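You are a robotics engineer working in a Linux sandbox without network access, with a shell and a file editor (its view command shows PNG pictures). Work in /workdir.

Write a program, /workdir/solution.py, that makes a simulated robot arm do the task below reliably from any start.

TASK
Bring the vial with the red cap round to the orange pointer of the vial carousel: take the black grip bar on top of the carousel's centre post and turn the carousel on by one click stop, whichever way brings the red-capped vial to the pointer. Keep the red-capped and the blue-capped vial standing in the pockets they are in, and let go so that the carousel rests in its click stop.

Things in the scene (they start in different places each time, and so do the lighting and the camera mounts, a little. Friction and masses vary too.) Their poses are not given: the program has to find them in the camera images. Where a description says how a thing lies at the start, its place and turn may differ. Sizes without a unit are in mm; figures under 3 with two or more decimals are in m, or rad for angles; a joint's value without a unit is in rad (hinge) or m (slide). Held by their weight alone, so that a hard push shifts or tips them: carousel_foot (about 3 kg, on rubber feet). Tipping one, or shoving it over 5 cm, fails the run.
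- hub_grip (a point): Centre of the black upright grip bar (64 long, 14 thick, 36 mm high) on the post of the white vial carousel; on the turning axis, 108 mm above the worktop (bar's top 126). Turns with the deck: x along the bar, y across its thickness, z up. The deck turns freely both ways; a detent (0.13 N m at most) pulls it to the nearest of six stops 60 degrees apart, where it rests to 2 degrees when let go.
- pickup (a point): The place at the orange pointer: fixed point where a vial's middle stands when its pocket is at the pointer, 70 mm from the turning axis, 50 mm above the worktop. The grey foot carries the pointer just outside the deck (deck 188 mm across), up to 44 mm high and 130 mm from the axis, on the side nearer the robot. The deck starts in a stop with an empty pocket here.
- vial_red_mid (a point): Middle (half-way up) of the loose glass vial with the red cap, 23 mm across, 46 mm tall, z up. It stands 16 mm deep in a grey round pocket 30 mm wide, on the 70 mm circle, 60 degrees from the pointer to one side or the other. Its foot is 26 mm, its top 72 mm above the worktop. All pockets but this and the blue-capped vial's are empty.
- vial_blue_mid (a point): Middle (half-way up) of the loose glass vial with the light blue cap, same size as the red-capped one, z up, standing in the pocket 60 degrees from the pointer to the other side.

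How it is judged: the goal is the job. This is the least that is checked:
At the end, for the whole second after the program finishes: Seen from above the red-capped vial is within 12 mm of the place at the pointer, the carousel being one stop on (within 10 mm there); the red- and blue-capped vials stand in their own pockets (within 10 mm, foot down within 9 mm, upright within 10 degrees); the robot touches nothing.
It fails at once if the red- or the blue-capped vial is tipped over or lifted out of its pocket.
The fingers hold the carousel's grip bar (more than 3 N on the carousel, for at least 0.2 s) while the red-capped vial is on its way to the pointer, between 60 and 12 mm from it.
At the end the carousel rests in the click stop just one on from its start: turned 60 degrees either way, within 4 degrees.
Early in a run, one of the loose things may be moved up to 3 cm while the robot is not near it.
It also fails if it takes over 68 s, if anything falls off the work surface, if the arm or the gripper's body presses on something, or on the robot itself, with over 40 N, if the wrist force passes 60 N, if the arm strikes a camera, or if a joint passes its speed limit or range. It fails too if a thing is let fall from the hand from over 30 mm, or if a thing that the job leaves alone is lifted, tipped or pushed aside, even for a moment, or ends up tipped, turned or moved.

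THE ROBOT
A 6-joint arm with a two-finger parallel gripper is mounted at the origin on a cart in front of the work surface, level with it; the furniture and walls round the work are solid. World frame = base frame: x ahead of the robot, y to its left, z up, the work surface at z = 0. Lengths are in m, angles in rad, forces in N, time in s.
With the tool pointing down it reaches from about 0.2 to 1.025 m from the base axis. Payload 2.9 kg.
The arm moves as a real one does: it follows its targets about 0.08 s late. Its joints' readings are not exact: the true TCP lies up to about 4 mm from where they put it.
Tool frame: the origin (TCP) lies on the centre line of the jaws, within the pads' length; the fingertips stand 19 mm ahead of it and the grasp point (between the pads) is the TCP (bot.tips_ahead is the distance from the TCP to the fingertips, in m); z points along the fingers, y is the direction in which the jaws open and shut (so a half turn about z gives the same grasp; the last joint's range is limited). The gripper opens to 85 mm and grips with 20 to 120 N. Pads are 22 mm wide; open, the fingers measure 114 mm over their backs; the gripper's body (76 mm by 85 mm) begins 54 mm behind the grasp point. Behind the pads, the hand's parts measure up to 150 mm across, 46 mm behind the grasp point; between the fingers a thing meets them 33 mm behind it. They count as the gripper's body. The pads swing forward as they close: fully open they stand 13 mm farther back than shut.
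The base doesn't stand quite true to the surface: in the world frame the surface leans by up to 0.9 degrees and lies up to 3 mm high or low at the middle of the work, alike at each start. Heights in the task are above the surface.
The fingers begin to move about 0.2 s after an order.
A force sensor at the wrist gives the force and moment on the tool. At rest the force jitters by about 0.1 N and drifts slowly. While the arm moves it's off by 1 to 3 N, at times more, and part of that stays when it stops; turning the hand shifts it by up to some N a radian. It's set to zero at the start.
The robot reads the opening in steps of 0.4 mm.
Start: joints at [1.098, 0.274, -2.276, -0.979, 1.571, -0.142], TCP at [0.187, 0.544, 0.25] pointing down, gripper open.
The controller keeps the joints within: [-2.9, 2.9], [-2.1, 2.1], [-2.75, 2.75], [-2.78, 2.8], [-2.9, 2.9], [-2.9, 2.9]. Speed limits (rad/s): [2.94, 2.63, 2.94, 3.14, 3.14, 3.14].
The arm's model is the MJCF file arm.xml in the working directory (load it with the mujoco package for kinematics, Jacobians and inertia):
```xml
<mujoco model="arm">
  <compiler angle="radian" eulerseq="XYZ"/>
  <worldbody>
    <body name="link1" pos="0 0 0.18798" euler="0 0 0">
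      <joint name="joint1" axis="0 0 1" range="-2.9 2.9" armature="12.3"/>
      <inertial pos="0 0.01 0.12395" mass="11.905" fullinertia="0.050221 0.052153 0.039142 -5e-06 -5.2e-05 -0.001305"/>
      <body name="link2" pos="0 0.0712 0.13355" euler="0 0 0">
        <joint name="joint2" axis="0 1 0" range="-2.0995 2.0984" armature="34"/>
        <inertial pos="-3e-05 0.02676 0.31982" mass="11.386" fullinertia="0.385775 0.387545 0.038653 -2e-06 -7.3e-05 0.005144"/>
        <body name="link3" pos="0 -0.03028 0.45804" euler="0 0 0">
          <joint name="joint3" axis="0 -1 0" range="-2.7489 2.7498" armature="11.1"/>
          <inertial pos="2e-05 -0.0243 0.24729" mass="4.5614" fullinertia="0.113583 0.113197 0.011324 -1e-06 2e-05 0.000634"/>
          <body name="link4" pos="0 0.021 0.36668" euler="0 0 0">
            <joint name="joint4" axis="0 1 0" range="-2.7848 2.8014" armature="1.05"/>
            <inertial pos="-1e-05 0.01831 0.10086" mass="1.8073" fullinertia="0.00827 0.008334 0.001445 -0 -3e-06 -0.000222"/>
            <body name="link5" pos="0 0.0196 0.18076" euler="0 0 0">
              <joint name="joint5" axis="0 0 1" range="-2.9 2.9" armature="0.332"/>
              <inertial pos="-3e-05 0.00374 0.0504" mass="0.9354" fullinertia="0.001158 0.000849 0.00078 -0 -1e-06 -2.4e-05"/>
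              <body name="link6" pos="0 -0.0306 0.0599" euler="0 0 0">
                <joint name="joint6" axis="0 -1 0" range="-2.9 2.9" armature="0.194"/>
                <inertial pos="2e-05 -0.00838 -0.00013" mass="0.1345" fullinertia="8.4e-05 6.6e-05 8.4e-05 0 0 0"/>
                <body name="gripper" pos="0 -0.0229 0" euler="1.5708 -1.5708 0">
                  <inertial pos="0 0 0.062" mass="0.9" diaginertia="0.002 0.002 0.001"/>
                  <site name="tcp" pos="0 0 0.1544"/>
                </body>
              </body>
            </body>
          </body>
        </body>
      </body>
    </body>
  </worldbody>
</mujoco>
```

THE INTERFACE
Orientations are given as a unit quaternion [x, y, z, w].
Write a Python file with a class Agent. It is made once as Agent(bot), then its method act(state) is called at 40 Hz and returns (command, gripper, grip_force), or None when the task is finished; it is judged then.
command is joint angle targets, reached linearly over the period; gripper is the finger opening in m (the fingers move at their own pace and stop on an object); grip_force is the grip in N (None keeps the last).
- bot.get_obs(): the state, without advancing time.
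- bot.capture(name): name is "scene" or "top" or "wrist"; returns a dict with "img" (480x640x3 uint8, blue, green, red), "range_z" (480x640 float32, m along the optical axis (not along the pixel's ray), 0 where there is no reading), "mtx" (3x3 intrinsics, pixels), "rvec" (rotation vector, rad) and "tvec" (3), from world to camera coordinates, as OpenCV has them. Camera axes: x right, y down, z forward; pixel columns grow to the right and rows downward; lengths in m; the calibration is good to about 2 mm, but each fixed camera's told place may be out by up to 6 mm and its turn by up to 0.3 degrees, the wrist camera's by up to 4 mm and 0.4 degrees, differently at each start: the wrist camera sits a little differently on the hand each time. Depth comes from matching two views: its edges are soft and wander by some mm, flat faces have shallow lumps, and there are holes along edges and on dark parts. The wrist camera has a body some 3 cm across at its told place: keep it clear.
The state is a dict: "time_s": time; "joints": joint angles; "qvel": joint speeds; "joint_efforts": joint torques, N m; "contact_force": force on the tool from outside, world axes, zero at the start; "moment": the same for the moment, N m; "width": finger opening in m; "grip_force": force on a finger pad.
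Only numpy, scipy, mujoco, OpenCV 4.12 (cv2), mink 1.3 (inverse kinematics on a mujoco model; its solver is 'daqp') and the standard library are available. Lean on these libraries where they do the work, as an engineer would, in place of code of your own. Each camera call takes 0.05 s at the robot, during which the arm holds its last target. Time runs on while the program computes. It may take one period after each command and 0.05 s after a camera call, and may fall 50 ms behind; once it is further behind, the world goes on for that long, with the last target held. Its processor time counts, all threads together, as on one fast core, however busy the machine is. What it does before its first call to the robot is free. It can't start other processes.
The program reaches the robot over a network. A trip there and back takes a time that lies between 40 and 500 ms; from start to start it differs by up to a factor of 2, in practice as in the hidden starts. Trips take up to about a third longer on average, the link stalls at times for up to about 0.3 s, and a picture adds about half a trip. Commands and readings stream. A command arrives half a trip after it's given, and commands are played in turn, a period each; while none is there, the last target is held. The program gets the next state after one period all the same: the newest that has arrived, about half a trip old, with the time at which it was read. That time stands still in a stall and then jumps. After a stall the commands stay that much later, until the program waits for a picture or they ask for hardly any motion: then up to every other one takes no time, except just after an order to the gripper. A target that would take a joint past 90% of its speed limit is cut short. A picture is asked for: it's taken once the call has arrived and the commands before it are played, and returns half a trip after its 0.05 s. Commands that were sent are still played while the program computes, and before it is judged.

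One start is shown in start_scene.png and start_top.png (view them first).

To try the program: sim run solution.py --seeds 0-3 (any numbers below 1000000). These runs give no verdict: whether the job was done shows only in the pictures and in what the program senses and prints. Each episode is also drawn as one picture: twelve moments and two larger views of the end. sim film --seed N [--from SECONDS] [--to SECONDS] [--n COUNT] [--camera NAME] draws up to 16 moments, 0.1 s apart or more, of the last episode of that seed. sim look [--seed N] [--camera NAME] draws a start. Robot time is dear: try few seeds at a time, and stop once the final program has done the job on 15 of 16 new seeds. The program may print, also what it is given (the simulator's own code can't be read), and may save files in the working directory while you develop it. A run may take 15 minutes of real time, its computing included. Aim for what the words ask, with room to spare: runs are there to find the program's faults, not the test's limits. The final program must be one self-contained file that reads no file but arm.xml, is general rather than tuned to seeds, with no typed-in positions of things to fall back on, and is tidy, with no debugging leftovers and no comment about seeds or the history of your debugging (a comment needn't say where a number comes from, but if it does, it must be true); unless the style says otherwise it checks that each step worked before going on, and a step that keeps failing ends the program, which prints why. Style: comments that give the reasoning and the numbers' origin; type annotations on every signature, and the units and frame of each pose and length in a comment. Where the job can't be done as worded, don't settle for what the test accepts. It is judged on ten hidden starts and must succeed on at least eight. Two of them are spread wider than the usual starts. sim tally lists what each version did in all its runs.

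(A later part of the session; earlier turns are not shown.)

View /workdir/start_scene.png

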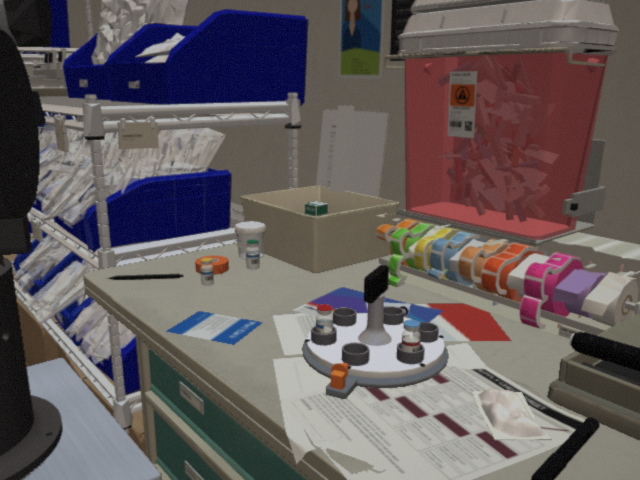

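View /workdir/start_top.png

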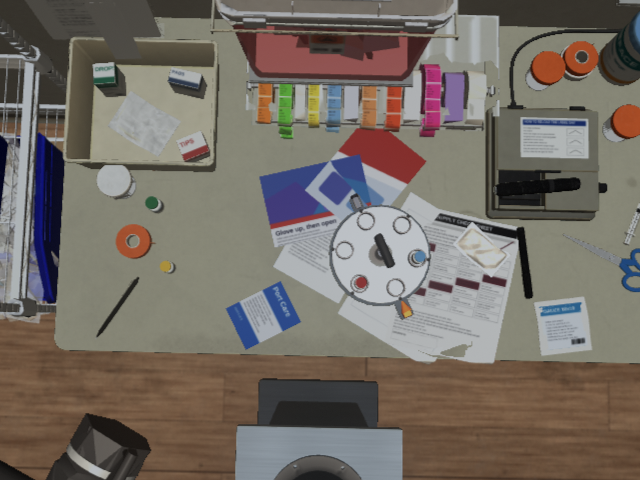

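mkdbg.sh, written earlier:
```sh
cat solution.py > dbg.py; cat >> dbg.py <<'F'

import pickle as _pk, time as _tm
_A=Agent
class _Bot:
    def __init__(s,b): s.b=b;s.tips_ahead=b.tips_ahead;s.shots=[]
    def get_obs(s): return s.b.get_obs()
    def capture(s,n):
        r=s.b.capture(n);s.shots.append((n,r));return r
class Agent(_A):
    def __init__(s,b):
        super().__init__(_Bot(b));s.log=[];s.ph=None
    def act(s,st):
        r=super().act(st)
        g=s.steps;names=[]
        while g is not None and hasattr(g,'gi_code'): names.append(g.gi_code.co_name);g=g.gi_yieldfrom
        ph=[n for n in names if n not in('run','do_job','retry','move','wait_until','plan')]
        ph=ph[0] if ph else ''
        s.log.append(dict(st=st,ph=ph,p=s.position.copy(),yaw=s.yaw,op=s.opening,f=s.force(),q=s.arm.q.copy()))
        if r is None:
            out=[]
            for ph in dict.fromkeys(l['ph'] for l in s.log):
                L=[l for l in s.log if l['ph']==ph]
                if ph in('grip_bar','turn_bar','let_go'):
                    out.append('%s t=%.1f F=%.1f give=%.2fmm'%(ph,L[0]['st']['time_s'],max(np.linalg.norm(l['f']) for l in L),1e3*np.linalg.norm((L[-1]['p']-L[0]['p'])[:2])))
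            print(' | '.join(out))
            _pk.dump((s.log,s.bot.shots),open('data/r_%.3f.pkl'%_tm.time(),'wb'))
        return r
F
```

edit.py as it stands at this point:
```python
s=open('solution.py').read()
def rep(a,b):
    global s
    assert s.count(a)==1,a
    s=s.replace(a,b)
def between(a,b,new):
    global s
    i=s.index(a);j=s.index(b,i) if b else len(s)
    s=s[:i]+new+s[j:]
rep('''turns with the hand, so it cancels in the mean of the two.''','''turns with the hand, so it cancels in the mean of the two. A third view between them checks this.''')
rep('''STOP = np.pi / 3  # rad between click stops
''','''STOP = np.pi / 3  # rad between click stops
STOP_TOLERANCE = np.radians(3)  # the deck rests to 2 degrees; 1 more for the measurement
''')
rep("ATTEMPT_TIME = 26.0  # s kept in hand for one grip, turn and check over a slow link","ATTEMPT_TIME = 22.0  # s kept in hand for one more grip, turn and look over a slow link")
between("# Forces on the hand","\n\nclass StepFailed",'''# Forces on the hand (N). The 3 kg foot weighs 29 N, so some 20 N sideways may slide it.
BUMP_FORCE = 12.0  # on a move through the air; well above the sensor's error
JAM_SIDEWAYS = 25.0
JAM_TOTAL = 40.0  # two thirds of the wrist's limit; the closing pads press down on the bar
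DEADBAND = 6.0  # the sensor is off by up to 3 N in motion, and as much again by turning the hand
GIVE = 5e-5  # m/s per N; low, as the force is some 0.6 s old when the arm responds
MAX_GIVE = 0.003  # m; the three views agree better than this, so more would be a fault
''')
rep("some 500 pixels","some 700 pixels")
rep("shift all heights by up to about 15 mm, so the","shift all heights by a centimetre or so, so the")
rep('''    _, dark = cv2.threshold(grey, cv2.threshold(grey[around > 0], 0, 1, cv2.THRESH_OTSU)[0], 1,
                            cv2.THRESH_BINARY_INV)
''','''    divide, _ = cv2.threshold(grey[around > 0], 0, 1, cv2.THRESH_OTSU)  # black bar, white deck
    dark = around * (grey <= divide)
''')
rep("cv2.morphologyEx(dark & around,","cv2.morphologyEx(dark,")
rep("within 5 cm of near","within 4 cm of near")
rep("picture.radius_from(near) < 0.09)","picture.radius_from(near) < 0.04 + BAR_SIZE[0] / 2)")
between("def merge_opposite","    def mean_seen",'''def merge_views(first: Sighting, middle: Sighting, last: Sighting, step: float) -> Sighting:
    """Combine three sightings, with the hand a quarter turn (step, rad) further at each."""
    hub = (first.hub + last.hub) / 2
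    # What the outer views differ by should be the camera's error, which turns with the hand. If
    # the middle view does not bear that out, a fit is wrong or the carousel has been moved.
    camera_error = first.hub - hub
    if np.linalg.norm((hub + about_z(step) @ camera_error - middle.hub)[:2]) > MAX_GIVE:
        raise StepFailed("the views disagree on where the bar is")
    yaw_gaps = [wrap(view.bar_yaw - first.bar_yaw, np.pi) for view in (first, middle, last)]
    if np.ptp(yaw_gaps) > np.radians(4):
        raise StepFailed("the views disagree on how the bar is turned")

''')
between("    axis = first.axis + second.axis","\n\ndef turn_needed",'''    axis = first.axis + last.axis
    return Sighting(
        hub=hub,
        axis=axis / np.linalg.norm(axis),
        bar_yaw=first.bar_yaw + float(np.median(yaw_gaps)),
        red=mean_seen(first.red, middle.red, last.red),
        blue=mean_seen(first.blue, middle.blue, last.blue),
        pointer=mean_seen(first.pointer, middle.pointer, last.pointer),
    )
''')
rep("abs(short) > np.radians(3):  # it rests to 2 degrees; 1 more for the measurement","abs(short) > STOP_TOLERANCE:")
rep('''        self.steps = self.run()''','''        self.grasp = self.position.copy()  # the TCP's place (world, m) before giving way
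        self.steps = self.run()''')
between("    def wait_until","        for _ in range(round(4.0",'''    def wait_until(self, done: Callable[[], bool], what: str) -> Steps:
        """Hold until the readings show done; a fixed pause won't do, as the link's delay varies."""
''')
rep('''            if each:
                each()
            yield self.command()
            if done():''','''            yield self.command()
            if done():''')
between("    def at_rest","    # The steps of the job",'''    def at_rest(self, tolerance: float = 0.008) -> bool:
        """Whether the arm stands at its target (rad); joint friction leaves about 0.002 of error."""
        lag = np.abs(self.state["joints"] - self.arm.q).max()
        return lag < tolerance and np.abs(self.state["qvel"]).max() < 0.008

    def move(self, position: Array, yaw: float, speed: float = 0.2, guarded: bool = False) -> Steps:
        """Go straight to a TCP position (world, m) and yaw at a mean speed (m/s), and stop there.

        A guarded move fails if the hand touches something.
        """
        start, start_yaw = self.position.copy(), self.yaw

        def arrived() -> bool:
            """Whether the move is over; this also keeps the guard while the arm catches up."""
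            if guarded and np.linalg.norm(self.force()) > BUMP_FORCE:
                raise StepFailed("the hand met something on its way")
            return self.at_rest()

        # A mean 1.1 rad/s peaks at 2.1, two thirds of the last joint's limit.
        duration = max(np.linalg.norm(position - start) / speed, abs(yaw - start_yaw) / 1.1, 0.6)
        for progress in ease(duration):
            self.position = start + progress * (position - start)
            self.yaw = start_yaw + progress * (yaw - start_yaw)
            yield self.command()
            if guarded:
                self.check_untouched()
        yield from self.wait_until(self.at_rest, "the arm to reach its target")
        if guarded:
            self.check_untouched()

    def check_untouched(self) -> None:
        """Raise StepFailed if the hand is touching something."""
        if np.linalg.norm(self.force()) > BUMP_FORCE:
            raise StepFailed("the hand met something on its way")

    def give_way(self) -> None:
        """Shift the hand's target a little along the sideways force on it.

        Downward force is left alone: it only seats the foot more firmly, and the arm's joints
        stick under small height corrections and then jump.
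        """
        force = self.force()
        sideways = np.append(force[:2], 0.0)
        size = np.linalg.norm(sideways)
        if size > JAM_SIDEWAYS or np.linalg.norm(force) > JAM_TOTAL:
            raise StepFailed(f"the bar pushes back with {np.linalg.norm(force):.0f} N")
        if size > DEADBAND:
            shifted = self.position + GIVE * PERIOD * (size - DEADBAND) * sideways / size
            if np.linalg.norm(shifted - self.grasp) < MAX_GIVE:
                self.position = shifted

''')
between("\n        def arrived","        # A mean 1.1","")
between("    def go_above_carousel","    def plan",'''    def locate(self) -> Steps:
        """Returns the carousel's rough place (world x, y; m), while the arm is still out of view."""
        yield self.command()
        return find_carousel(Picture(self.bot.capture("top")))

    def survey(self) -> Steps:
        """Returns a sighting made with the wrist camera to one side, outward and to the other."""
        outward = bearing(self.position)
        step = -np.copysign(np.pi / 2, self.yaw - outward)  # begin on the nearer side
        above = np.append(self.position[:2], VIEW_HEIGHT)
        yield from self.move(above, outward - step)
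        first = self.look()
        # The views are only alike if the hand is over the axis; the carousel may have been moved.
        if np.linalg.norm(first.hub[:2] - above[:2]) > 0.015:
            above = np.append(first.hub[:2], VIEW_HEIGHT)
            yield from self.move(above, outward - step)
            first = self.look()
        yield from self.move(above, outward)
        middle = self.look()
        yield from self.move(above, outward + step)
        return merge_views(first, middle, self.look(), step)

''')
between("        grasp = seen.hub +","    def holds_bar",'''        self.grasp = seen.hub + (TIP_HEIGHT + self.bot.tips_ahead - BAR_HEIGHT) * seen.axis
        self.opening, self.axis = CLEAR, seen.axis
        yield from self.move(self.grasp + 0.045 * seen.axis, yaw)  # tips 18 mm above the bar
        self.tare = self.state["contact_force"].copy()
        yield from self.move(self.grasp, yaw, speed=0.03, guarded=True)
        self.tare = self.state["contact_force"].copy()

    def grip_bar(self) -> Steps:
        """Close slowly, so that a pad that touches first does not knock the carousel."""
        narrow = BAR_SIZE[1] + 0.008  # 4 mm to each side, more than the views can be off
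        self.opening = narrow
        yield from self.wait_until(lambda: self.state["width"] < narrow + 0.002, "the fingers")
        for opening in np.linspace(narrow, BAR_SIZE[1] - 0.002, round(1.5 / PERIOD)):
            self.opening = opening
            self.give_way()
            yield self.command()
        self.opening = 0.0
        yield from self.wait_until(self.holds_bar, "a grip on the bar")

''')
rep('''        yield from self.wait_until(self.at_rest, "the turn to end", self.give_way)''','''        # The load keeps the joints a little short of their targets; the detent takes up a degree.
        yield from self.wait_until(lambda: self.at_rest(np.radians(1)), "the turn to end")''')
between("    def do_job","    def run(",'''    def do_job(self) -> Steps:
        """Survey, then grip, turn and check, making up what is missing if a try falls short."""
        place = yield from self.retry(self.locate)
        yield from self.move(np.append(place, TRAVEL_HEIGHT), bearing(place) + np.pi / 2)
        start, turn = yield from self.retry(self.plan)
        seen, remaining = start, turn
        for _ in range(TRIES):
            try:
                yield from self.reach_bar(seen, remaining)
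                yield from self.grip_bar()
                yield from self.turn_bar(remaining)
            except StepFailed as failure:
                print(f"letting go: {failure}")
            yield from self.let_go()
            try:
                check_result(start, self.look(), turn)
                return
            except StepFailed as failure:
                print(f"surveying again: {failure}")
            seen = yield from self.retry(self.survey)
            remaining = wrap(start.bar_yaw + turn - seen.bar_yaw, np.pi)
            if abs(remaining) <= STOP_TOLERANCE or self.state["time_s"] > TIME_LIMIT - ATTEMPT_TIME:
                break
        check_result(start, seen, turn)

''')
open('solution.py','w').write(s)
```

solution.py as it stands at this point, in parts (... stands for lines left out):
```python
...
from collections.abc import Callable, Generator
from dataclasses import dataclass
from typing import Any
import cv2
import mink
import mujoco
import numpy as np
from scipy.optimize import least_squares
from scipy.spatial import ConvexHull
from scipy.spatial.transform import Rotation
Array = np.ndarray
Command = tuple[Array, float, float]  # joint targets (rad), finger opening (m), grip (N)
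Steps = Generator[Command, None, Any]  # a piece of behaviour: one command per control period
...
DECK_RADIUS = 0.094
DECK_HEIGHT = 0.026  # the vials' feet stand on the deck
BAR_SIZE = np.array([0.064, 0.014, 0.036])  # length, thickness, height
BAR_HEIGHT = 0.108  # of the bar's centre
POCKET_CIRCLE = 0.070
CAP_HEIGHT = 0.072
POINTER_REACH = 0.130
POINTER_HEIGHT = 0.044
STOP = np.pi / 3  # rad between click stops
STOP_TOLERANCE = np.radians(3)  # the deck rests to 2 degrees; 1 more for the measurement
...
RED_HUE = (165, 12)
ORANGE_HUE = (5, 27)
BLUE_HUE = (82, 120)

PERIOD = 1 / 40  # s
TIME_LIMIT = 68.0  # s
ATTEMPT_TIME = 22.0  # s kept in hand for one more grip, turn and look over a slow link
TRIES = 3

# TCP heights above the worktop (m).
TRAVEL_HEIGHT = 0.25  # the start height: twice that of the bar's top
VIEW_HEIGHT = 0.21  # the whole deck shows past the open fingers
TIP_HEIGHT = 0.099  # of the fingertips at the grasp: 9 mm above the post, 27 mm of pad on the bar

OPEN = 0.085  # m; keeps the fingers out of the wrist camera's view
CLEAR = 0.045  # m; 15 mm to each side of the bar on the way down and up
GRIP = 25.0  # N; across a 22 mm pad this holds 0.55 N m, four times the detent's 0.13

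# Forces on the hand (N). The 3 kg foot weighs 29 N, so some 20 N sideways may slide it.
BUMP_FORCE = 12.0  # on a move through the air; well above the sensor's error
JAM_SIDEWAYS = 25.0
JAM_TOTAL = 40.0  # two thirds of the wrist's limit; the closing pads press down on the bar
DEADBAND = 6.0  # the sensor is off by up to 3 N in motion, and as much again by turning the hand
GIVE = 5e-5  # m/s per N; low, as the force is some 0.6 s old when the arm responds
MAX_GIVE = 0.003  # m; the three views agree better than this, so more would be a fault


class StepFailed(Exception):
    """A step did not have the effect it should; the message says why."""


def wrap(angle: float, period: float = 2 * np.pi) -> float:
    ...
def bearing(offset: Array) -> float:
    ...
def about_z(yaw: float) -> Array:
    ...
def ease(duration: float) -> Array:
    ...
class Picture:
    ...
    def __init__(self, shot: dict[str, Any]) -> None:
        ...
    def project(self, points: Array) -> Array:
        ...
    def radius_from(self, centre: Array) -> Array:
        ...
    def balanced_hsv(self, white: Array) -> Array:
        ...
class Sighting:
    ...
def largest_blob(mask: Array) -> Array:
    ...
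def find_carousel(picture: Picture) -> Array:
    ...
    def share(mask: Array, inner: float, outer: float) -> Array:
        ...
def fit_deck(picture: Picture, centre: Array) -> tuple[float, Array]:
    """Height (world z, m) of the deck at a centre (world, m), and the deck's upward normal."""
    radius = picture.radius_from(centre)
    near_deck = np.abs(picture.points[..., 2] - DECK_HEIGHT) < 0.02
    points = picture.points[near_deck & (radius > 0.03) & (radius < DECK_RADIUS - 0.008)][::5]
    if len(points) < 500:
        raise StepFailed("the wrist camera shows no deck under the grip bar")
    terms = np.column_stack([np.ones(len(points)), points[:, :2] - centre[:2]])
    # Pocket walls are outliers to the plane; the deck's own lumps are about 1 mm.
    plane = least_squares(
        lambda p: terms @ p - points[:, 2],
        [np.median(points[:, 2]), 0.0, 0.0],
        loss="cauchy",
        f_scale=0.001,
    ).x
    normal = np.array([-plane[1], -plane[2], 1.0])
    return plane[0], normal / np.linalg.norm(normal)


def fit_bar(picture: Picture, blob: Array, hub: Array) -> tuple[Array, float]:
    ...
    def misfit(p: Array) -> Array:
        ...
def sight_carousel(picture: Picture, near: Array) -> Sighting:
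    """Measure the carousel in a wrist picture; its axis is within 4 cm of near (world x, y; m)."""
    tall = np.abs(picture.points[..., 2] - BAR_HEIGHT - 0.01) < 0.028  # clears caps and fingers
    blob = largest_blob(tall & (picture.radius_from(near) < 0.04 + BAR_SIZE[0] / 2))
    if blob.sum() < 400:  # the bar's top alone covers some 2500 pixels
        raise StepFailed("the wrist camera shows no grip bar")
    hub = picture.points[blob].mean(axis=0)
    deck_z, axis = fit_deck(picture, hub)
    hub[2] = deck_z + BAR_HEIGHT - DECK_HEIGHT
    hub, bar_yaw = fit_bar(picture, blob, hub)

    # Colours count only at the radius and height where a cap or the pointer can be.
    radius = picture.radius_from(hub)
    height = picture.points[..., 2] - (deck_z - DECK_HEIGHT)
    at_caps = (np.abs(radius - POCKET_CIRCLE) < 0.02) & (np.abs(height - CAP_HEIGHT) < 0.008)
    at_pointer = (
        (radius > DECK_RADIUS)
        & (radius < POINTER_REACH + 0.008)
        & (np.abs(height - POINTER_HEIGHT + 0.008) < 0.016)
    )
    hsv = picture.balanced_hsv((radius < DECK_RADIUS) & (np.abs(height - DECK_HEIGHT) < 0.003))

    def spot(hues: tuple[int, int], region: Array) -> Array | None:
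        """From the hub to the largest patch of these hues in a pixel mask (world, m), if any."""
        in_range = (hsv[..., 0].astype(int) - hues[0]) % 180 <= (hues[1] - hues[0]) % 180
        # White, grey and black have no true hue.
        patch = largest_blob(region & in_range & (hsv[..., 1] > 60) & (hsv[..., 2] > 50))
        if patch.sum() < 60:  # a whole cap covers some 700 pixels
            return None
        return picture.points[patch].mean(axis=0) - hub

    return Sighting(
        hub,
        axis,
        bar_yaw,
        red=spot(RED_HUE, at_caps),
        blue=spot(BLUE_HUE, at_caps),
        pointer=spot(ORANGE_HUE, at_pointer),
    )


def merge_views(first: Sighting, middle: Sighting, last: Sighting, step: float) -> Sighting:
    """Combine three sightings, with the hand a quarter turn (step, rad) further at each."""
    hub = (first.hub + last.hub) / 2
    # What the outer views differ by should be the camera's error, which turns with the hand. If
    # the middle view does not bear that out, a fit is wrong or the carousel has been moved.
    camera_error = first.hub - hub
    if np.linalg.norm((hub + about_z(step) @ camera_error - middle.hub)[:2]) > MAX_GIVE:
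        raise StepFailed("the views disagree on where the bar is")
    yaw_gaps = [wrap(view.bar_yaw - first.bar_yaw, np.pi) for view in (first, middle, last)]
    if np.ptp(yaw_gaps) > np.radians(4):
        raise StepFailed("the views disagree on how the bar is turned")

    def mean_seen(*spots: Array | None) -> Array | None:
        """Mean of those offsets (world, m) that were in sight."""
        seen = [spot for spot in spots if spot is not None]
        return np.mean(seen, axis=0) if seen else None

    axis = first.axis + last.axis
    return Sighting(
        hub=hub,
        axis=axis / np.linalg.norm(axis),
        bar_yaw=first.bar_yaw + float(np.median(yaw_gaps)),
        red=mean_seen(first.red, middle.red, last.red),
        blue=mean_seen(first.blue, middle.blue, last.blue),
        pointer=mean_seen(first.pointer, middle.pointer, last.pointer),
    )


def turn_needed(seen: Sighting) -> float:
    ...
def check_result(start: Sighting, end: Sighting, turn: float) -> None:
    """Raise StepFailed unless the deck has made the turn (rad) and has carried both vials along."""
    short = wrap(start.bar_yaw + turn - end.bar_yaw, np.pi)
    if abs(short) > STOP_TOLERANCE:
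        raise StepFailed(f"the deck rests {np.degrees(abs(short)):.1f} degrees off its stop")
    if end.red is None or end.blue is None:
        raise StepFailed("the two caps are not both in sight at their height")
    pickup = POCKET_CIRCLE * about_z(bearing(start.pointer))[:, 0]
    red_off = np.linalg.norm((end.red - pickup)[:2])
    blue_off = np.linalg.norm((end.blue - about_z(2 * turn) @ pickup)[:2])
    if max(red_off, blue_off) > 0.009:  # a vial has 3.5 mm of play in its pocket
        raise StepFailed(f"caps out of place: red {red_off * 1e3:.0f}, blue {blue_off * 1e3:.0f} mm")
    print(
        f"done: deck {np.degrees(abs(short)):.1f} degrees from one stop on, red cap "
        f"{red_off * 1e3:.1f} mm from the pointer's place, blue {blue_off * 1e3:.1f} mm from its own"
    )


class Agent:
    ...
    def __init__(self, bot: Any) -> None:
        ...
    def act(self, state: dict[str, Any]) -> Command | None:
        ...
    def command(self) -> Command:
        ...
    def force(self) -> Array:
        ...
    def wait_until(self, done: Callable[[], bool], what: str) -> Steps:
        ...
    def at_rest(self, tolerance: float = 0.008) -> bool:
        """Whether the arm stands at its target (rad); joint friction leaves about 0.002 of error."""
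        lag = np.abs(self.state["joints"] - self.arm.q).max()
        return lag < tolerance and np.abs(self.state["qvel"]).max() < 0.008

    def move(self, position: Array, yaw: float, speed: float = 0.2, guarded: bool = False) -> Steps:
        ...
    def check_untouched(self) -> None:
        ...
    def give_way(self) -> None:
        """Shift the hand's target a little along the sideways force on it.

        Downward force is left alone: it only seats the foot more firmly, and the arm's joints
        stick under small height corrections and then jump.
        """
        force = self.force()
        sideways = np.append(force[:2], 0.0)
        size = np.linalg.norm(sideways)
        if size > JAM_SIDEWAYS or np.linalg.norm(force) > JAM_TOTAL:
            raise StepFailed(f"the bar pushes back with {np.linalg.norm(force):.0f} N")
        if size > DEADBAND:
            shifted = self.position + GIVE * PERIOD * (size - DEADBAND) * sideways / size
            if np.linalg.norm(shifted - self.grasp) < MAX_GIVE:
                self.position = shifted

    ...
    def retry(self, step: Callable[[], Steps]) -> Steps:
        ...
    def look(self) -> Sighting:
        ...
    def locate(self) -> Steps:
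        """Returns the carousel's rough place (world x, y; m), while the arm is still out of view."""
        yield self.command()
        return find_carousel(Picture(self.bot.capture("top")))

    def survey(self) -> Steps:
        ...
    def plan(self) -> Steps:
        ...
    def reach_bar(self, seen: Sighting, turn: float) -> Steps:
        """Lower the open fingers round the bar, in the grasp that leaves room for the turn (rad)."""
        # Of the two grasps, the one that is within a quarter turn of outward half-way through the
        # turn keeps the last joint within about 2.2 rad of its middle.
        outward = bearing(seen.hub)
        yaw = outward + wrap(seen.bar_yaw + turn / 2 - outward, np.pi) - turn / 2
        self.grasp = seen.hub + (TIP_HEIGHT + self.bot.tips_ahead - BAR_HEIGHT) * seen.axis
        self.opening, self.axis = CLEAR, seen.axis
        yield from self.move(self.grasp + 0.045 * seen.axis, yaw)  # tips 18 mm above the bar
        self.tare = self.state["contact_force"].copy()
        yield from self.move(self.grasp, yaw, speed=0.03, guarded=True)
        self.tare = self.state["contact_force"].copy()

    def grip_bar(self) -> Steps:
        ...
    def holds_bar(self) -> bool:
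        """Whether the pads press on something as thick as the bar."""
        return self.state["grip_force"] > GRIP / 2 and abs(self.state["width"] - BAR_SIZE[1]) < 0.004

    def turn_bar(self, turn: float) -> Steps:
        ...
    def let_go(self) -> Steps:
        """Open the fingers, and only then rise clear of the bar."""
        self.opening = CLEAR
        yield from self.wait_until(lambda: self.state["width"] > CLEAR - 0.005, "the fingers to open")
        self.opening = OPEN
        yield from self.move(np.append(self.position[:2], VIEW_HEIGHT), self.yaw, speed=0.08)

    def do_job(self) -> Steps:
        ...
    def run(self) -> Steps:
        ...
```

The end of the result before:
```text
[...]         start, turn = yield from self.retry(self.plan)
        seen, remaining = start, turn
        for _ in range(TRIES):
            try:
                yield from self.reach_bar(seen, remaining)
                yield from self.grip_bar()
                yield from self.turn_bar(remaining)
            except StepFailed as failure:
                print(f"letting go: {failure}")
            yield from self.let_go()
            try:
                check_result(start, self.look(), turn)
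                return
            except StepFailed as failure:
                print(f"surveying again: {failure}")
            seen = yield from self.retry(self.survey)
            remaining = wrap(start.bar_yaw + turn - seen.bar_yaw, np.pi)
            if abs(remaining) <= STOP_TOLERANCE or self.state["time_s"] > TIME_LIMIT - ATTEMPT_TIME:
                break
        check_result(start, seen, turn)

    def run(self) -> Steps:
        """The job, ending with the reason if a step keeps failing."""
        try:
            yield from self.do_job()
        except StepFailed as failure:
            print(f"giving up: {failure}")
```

```bash
cd /workdir; cat > edit3.py <<'E'
exec(open('edit.py').read().split("rep('''turns with")[0])
between("# TCP heights above","\nOPEN =",'''TRAVEL_HEIGHT = 0.25  # m, world z of the TCP; the start height, twice that of the bar's top
VIEW_HEIGHT = 0.21  # m, world z of the TCP; the whole deck shows past the open fingers
TIP_HEIGHT = 0.099  # m above the worktop; fingertips 27 mm down the bar, 9 mm clear of its post
''')
rep("# Pocket walls are outliers to the plane; the deck's own lumps are about 1 mm.","# The pockets' walls stand well over 1 mm above the plane and so count as outliers.")
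rep('''raise StepFailed(f"caps out of place: red {red_off * 1e3:.0f}, blue {blue_off * 1e3:.0f} mm")''','''raise StepFailed(f"caps out of place: red {red_off:.3f} m, blue {blue_off:.3f} m")''')
rep('''mm from the pointer's place, blue {blue_off * 1e3:.1f} mm from its own"''','''mm and blue cap {blue_off * 1e3:.1f} mm from their places"''')
rep("(rad); joint friction leaves about 0.002 of error.","(rad); joint friction leaves about 0.002.")
rep("Returns the carousel's rough place (world x, y; m), while the arm is still out of view.","Returns the carousel's rough place (world x, y; m), seen before the arm hides it.")
rep("Lower the open fingers round the bar, in the grasp that leaves room for the turn (rad).","Lower the open fingers round the bar, in a grasp that leaves room for the turn (rad).")
rep('''        return self.state["grip_force"] > GRIP / 2 and abs(self.state["width"] - BAR_SIZE[1]) < 0.004''','''        right_width = abs(self.state["width"] - BAR_SIZE[1]) < 0.004
        return right_width and self.state["grip_force"] > GRIP / 2''')
rep('''> CLEAR - 0.005, "the fingers to open")''','''> CLEAR - 0.005, "the release")''')
rep('''    tall = np.abs(picture.points[..., 2] - BAR_HEIGHT - 0.01) < 0.028  # clears caps and fingers
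''','''    # World z from 0.090 to 0.146 takes in the bar's top, but neither the caps nor the fingers.
    tall = np.abs(picture.points[..., 2] - BAR_HEIGHT - 0.01) < 0.028
''')
rep('''    camera_error = first.hub - hub
    if np.linalg.norm((hub + about_z(step) @ camera_error - middle.hub)[:2]) > MAX_GIVE:''','''    camera_error = first.hub - hub
    if np.linalg.norm((hub + about_z(step) @ camera_error - middle.hub)[:2]) > MAX_ERROR:''')
rep("MAX_GIVE = 0.003  # m; the three views agree better than this, so more would be a fault","MAX_ERROR = 0.003  # m; the views must agree this well, so the hand gives way no further")
rep("< MAX_GIVE:","< MAX_ERROR:")
open('solution.py','w').write(s)
E
python edit3.py; awk 'length>100{print FNR": "length}' solution.py; sim run solution.py --seeds 100-103
```

```text
seed 100: ran (28.23 s, 0.18 s of it while the program computed)
  peaks (forces smoothed over 0.04 s; joint_speed as a share of its limit): {'wrist_N': 8.08, 'joint_speed': 0.64}
  printed:
    done: deck 0.5 degrees from one stop on, red cap 0.6 mm and blue cap 1.5 mm from their places
seed 101: ran (28.75 s, 0.27 s of it while the program computed)
  peaks (forces smoothed over 0.04 s; joint_speed as a share of its limit): {'wrist_N': 14.02, 'joint_speed': 0.65}
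  printed:
    done: deck 0.1 degrees from one stop on, red cap 2.4 mm and blue cap 1.2 mm from their places
seed 102: ran (28.19 s, 0.61 s of it while the program computed)
  peaks (forces smoothed over 0.04 s; joint_speed as a share of its limit): {'wrist_N': 9.93, 'joint_speed': 0.64}
  printed:
    done: deck 0.0 degrees from one stop on, red cap 2.3 mm and blue cap 0.6 mm from their places
seed 103: ran (34.18 s, 0.46 s of it while the program computed)
  peaks (forces smoothed over 0.04 s; joint_speed as a share of its limit): {'wrist_N': 7.35, 'joint_speed': 0.65}
  printed:
    done: deck 0.5 degrees from one stop on, red cap 2.3 mm and blue cap 1.3 mm from their places
seed 100 drawn, picture: /workdir/pics/film_15_100.png
seed 101 drawn, picture: /workdir/pics/film_15_101.png
seed 102 drawn, picture: /workdir/pics/film_15_102.png
seed 103 drawn, picture: /workdir/pics/film_15_103.png
4 run
```

View /workdir/pics/film_15_103.png

```bash
cd /workdir; sim run solution.py --seeds 104-109 | grep -v '^  printed'
```

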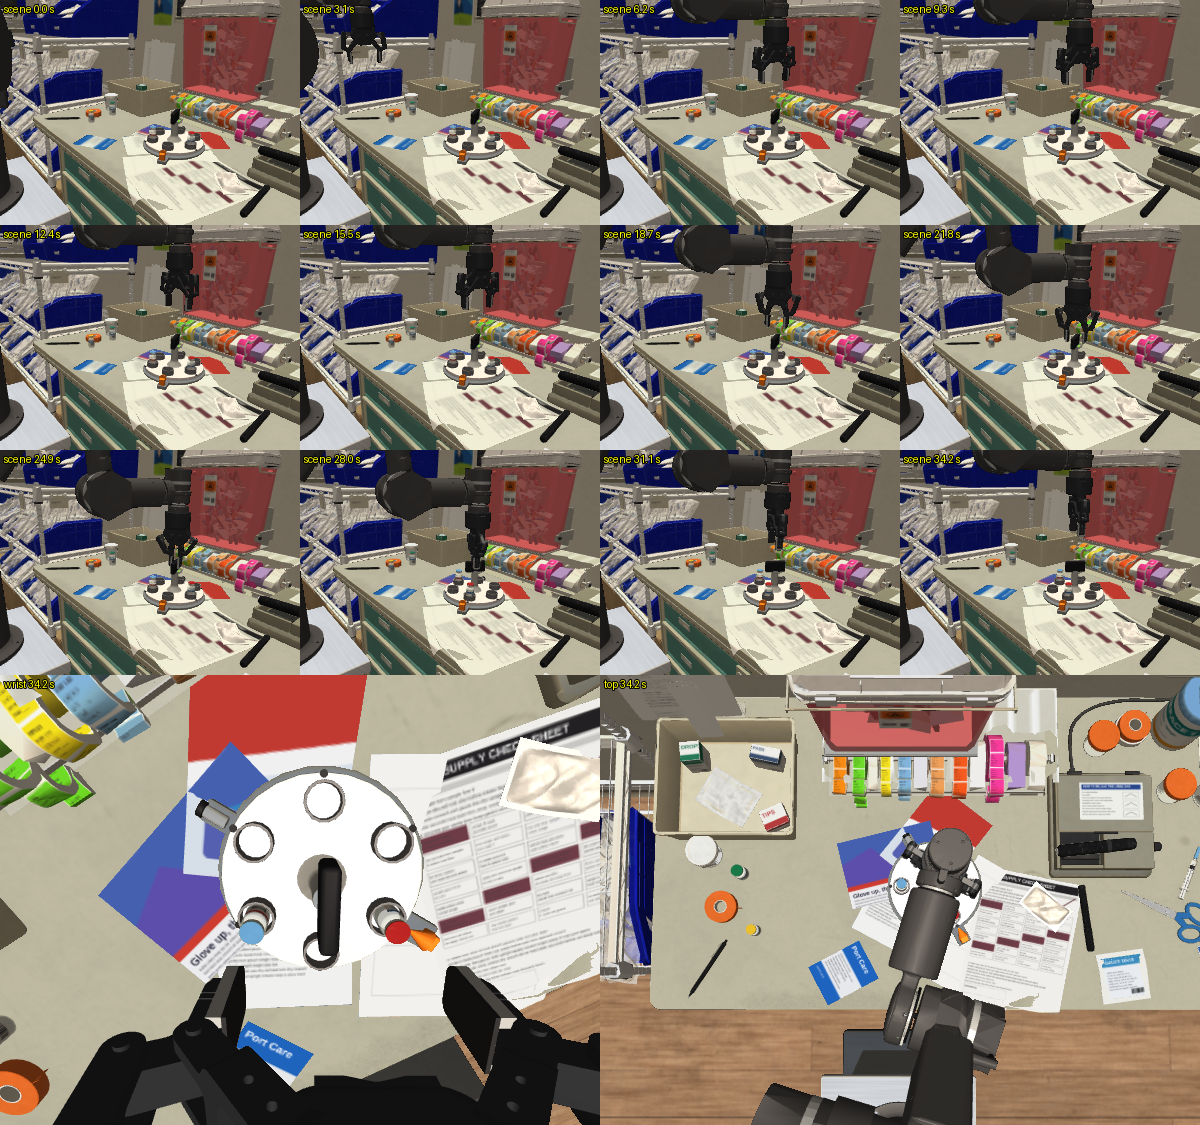

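```text
seed 104: ran (26.46 s, 0.49 s of it while the program computed)
  peaks (forces smoothed over 0.04 s; joint_speed as a share of its limit): {'wrist_N': 13.82, 'joint_speed': 0.65}
    done: deck 0.9 degrees from one stop on, red cap 0.5 mm and blue cap 1.2 mm from their places
seed 105: ran (30.35 s, 0.23 s of it while the program computed)
  peaks (forces smoothed over 0.04 s; joint_speed as a share of its limit): {'wrist_N': 8.34, 'joint_speed': 0.64}
    done: deck 0.4 degrees from one stop on, red cap 1.9 mm and blue cap 0.6 mm from their places
seed 106: ran (27.32 s, 0.2 s of it while the program computed)
  peaks (forces smoothed over 0.04 s; joint_speed as a share of its limit): {'wrist_N': 7.48, 'joint_speed': 0.64}
    done: deck 1.5 degrees from one stop on, red cap 2.1 mm and blue cap 2.8 mm from their places
seed 107: ran (31.06 s, 0.15 s of it while the program computed)
  peaks (forces smoothed over 0.04 s; joint_speed as a share of its limit): {'wrist_N': 7.66, 'joint_speed': 0.64}
    done: deck 0.2 degrees from one stop on, red cap 0.1 mm and blue cap 1.2 mm from their places
seed 108: ran (26.34 s, 0.17 s of it while the program computed)
  peaks (forces smoothed over 0.04 s; joint_speed as a share of its limit): {'wrist_N': 10.84, 'joint_speed': 0.64}
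    done: deck 0.1 degrees from one stop on, red cap 1.6 mm and blue cap 0.3 mm from their places
seed 109: ran (25.73 s, 0.2 s of it while the program computed)
  peaks (forces smoothed over 0.04 s; joint_speed as a share of its limit): {'wrist_N': 10.37, 'joint_speed': 0.64}
    done: deck 0.4 degrees from one stop on, red cap 1.1 mm and blue cap 0.6 mm from their places
seed 104 drawn, picture: /workdir/pics/film_21_104.png
seed 105 drawn, picture: /workdir/pics/film_21_105.png
seed 106 drawn, picture: /workdir/pics/film_21_106.png
seed 107 drawn, picture: /workdir/pics/film_21_107.png
seed 108 drawn, picture: /workdir/pics/film_21_108.png
seed 109 drawn, picture: /workdir/pics/film_21_109.png
6 run
```

```bash
cd /workdir; sim run solution.py --seeds 110-115 | grep -v '^  printed\|drawn'; python -c "
import cv2,glob,numpy as np
im=[]
for s in range(100,116):
    i=cv2.imread(glob.glob(f'pics/film_*_{s}.png')[0])[675+20:675+380,80:560].copy();cv2.putText(i,str(s),(5,25),0,.9,(255,0,255),2);im.append(i)
cv2.imwrite('m.png',np.vstack([np.hstack(im[k:k+4]) for k in range(0,16,4)]))"; sim tally
```

View /workdir/m.png

```text
seed 110: ran (28.03 s, 0.27 s of it while the program computed)
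  peaks (forces smoothed over 0.04 s; joint_speed as a share of its limit): {'wrist_N': 8.01, 'joint_speed': 0.65}
    done: deck 0.2 degrees from one stop on, red cap 1.2 mm and blue cap 2.0 mm from their places
seed 111: ran (29.82 s, 0.32 s of it while the program computed)
  peaks (forces smoothed over 0.04 s; joint_speed as a share of its limit): {'wrist_N': 7.86, 'joint_speed': 0.65}
    done: deck 1.1 degrees from one stop on, red cap 2.4 mm and blue cap 1.8 mm from their places
seed 112: ran (30.31 s, 0.36 s of it while the program computed)
  peaks (forces smoothed over 0.04 s; joint_speed as a share of its limit): {'wrist_N': 9.64, 'joint_speed': 0.64}
    done: deck 0.6 degrees from one stop on, red cap 1.2 mm and blue cap 1.0 mm from their places
seed 113: ran (27.57 s, 0.22 s of it while the program computed)
  peaks (forces smoothed over 0.04 s; joint_speed as a share of its limit): {'wrist_N': 14.33, 'joint_speed': 0.65}
    done: deck 0.2 degrees from one stop on, red cap 0.5 mm and blue cap 0.8 mm from their places
seed 114: ran (31.63 s, 0.27 s of it while the program computed)
  peaks (forces smoothed over 0.04 s; joint_speed as a share of its limit): {'wrist_N': 7.72, 'joint_speed': 0.65}
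    done: deck 0.4 degrees from one stop on, red cap 1.7 mm and blue cap 1.7 mm from their places
seed 115: ran (32.29 s, 0.28 s of it while the program computed)
  peaks (forces smoothed over 0.04 s; joint_speed as a share of its limit): {'wrist_N': 11.94, 'joint_speed': 0.65}
    done: deck 0.1 degrees from one stop on, red cap 0.6 mm and blue cap 0.7 mm from their places
6 run
version 1, cap.py: 2 runs, on seeds 1-2; peak wrist force 0 N, highest fall 0 mm
version 2, cap2.py: 3 runs, on seeds 1,4-5; peak wrist force 1 N, highest fall 0 mm
version 3, dbg.py: 2 runs, on seeds 1,5; peak wrist force 18 N, highest fall 0 mm
version 4, dbg.py: 3 runs, on seeds 1-3; peak wrist force 19 N, highest fall 0 mm
version 5, fault.py: 1 runs, on seeds 6; peak wrist force 24 N, highest fall 0 mm
version 6, solution.py as it stands: 16 runs, on seeds 100-115; peak wrist force 14 N, highest fall 0 mm
```

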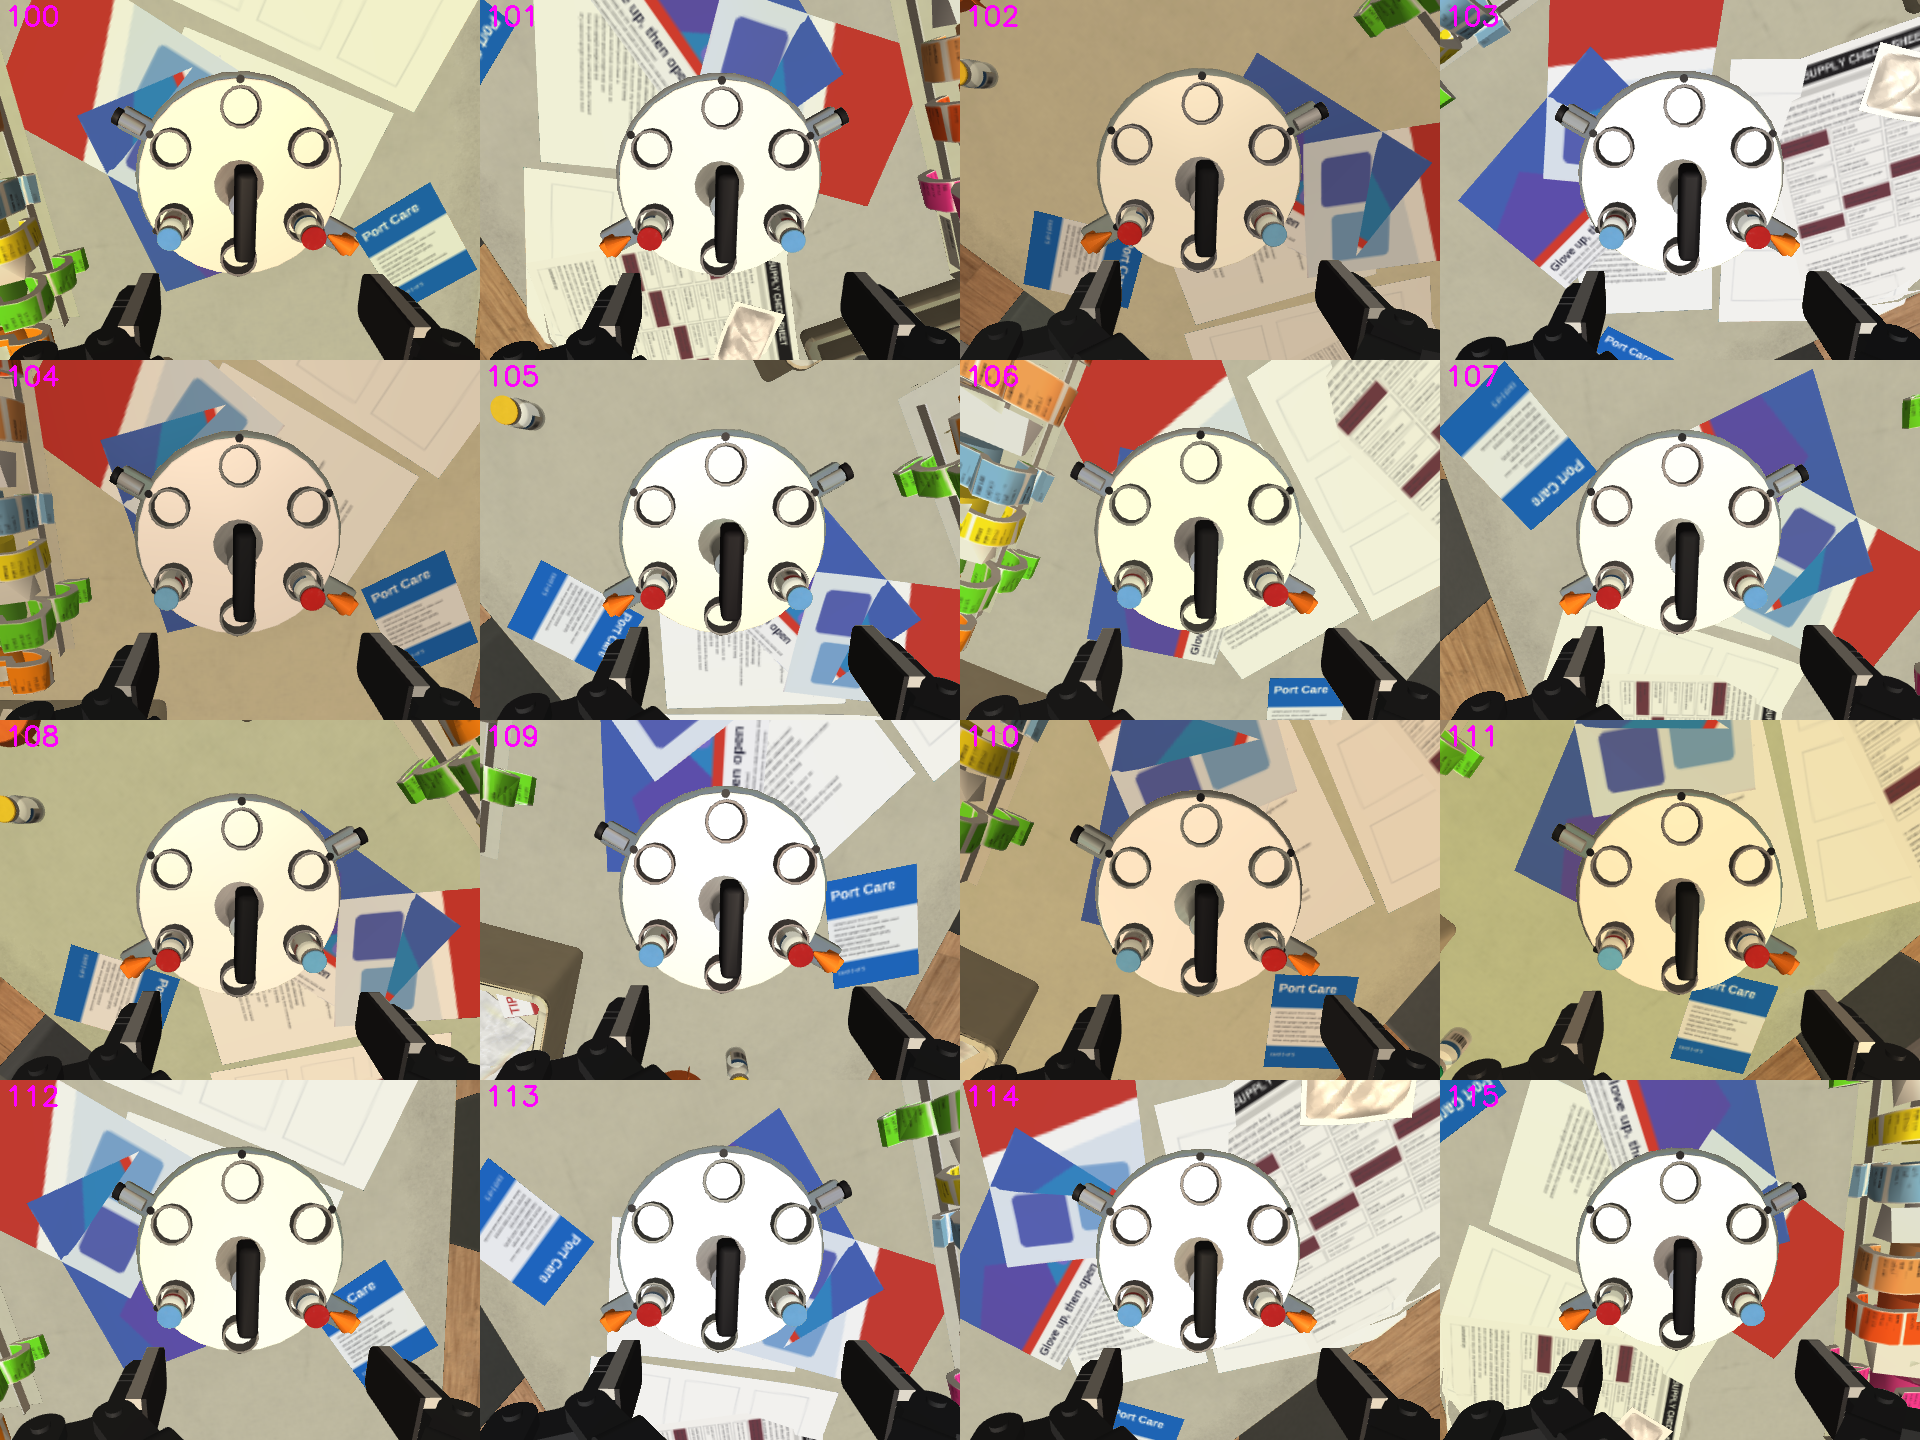

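```bash
cd /workdir; rm -rf an*.py cap*.py t[1-4].py edit*.py lg.py dbg.py fault.py mkdbg.sh m.png data __pycache__; ls; sim tally | tail -1
```

```text
arm.xml
pics
solution.py
start_scene.png
start_top.png
version 6, solution.py as it stands: 16 runs, on seeds 100-115; peak wrist force 14 N, highest fall 0 mm
```

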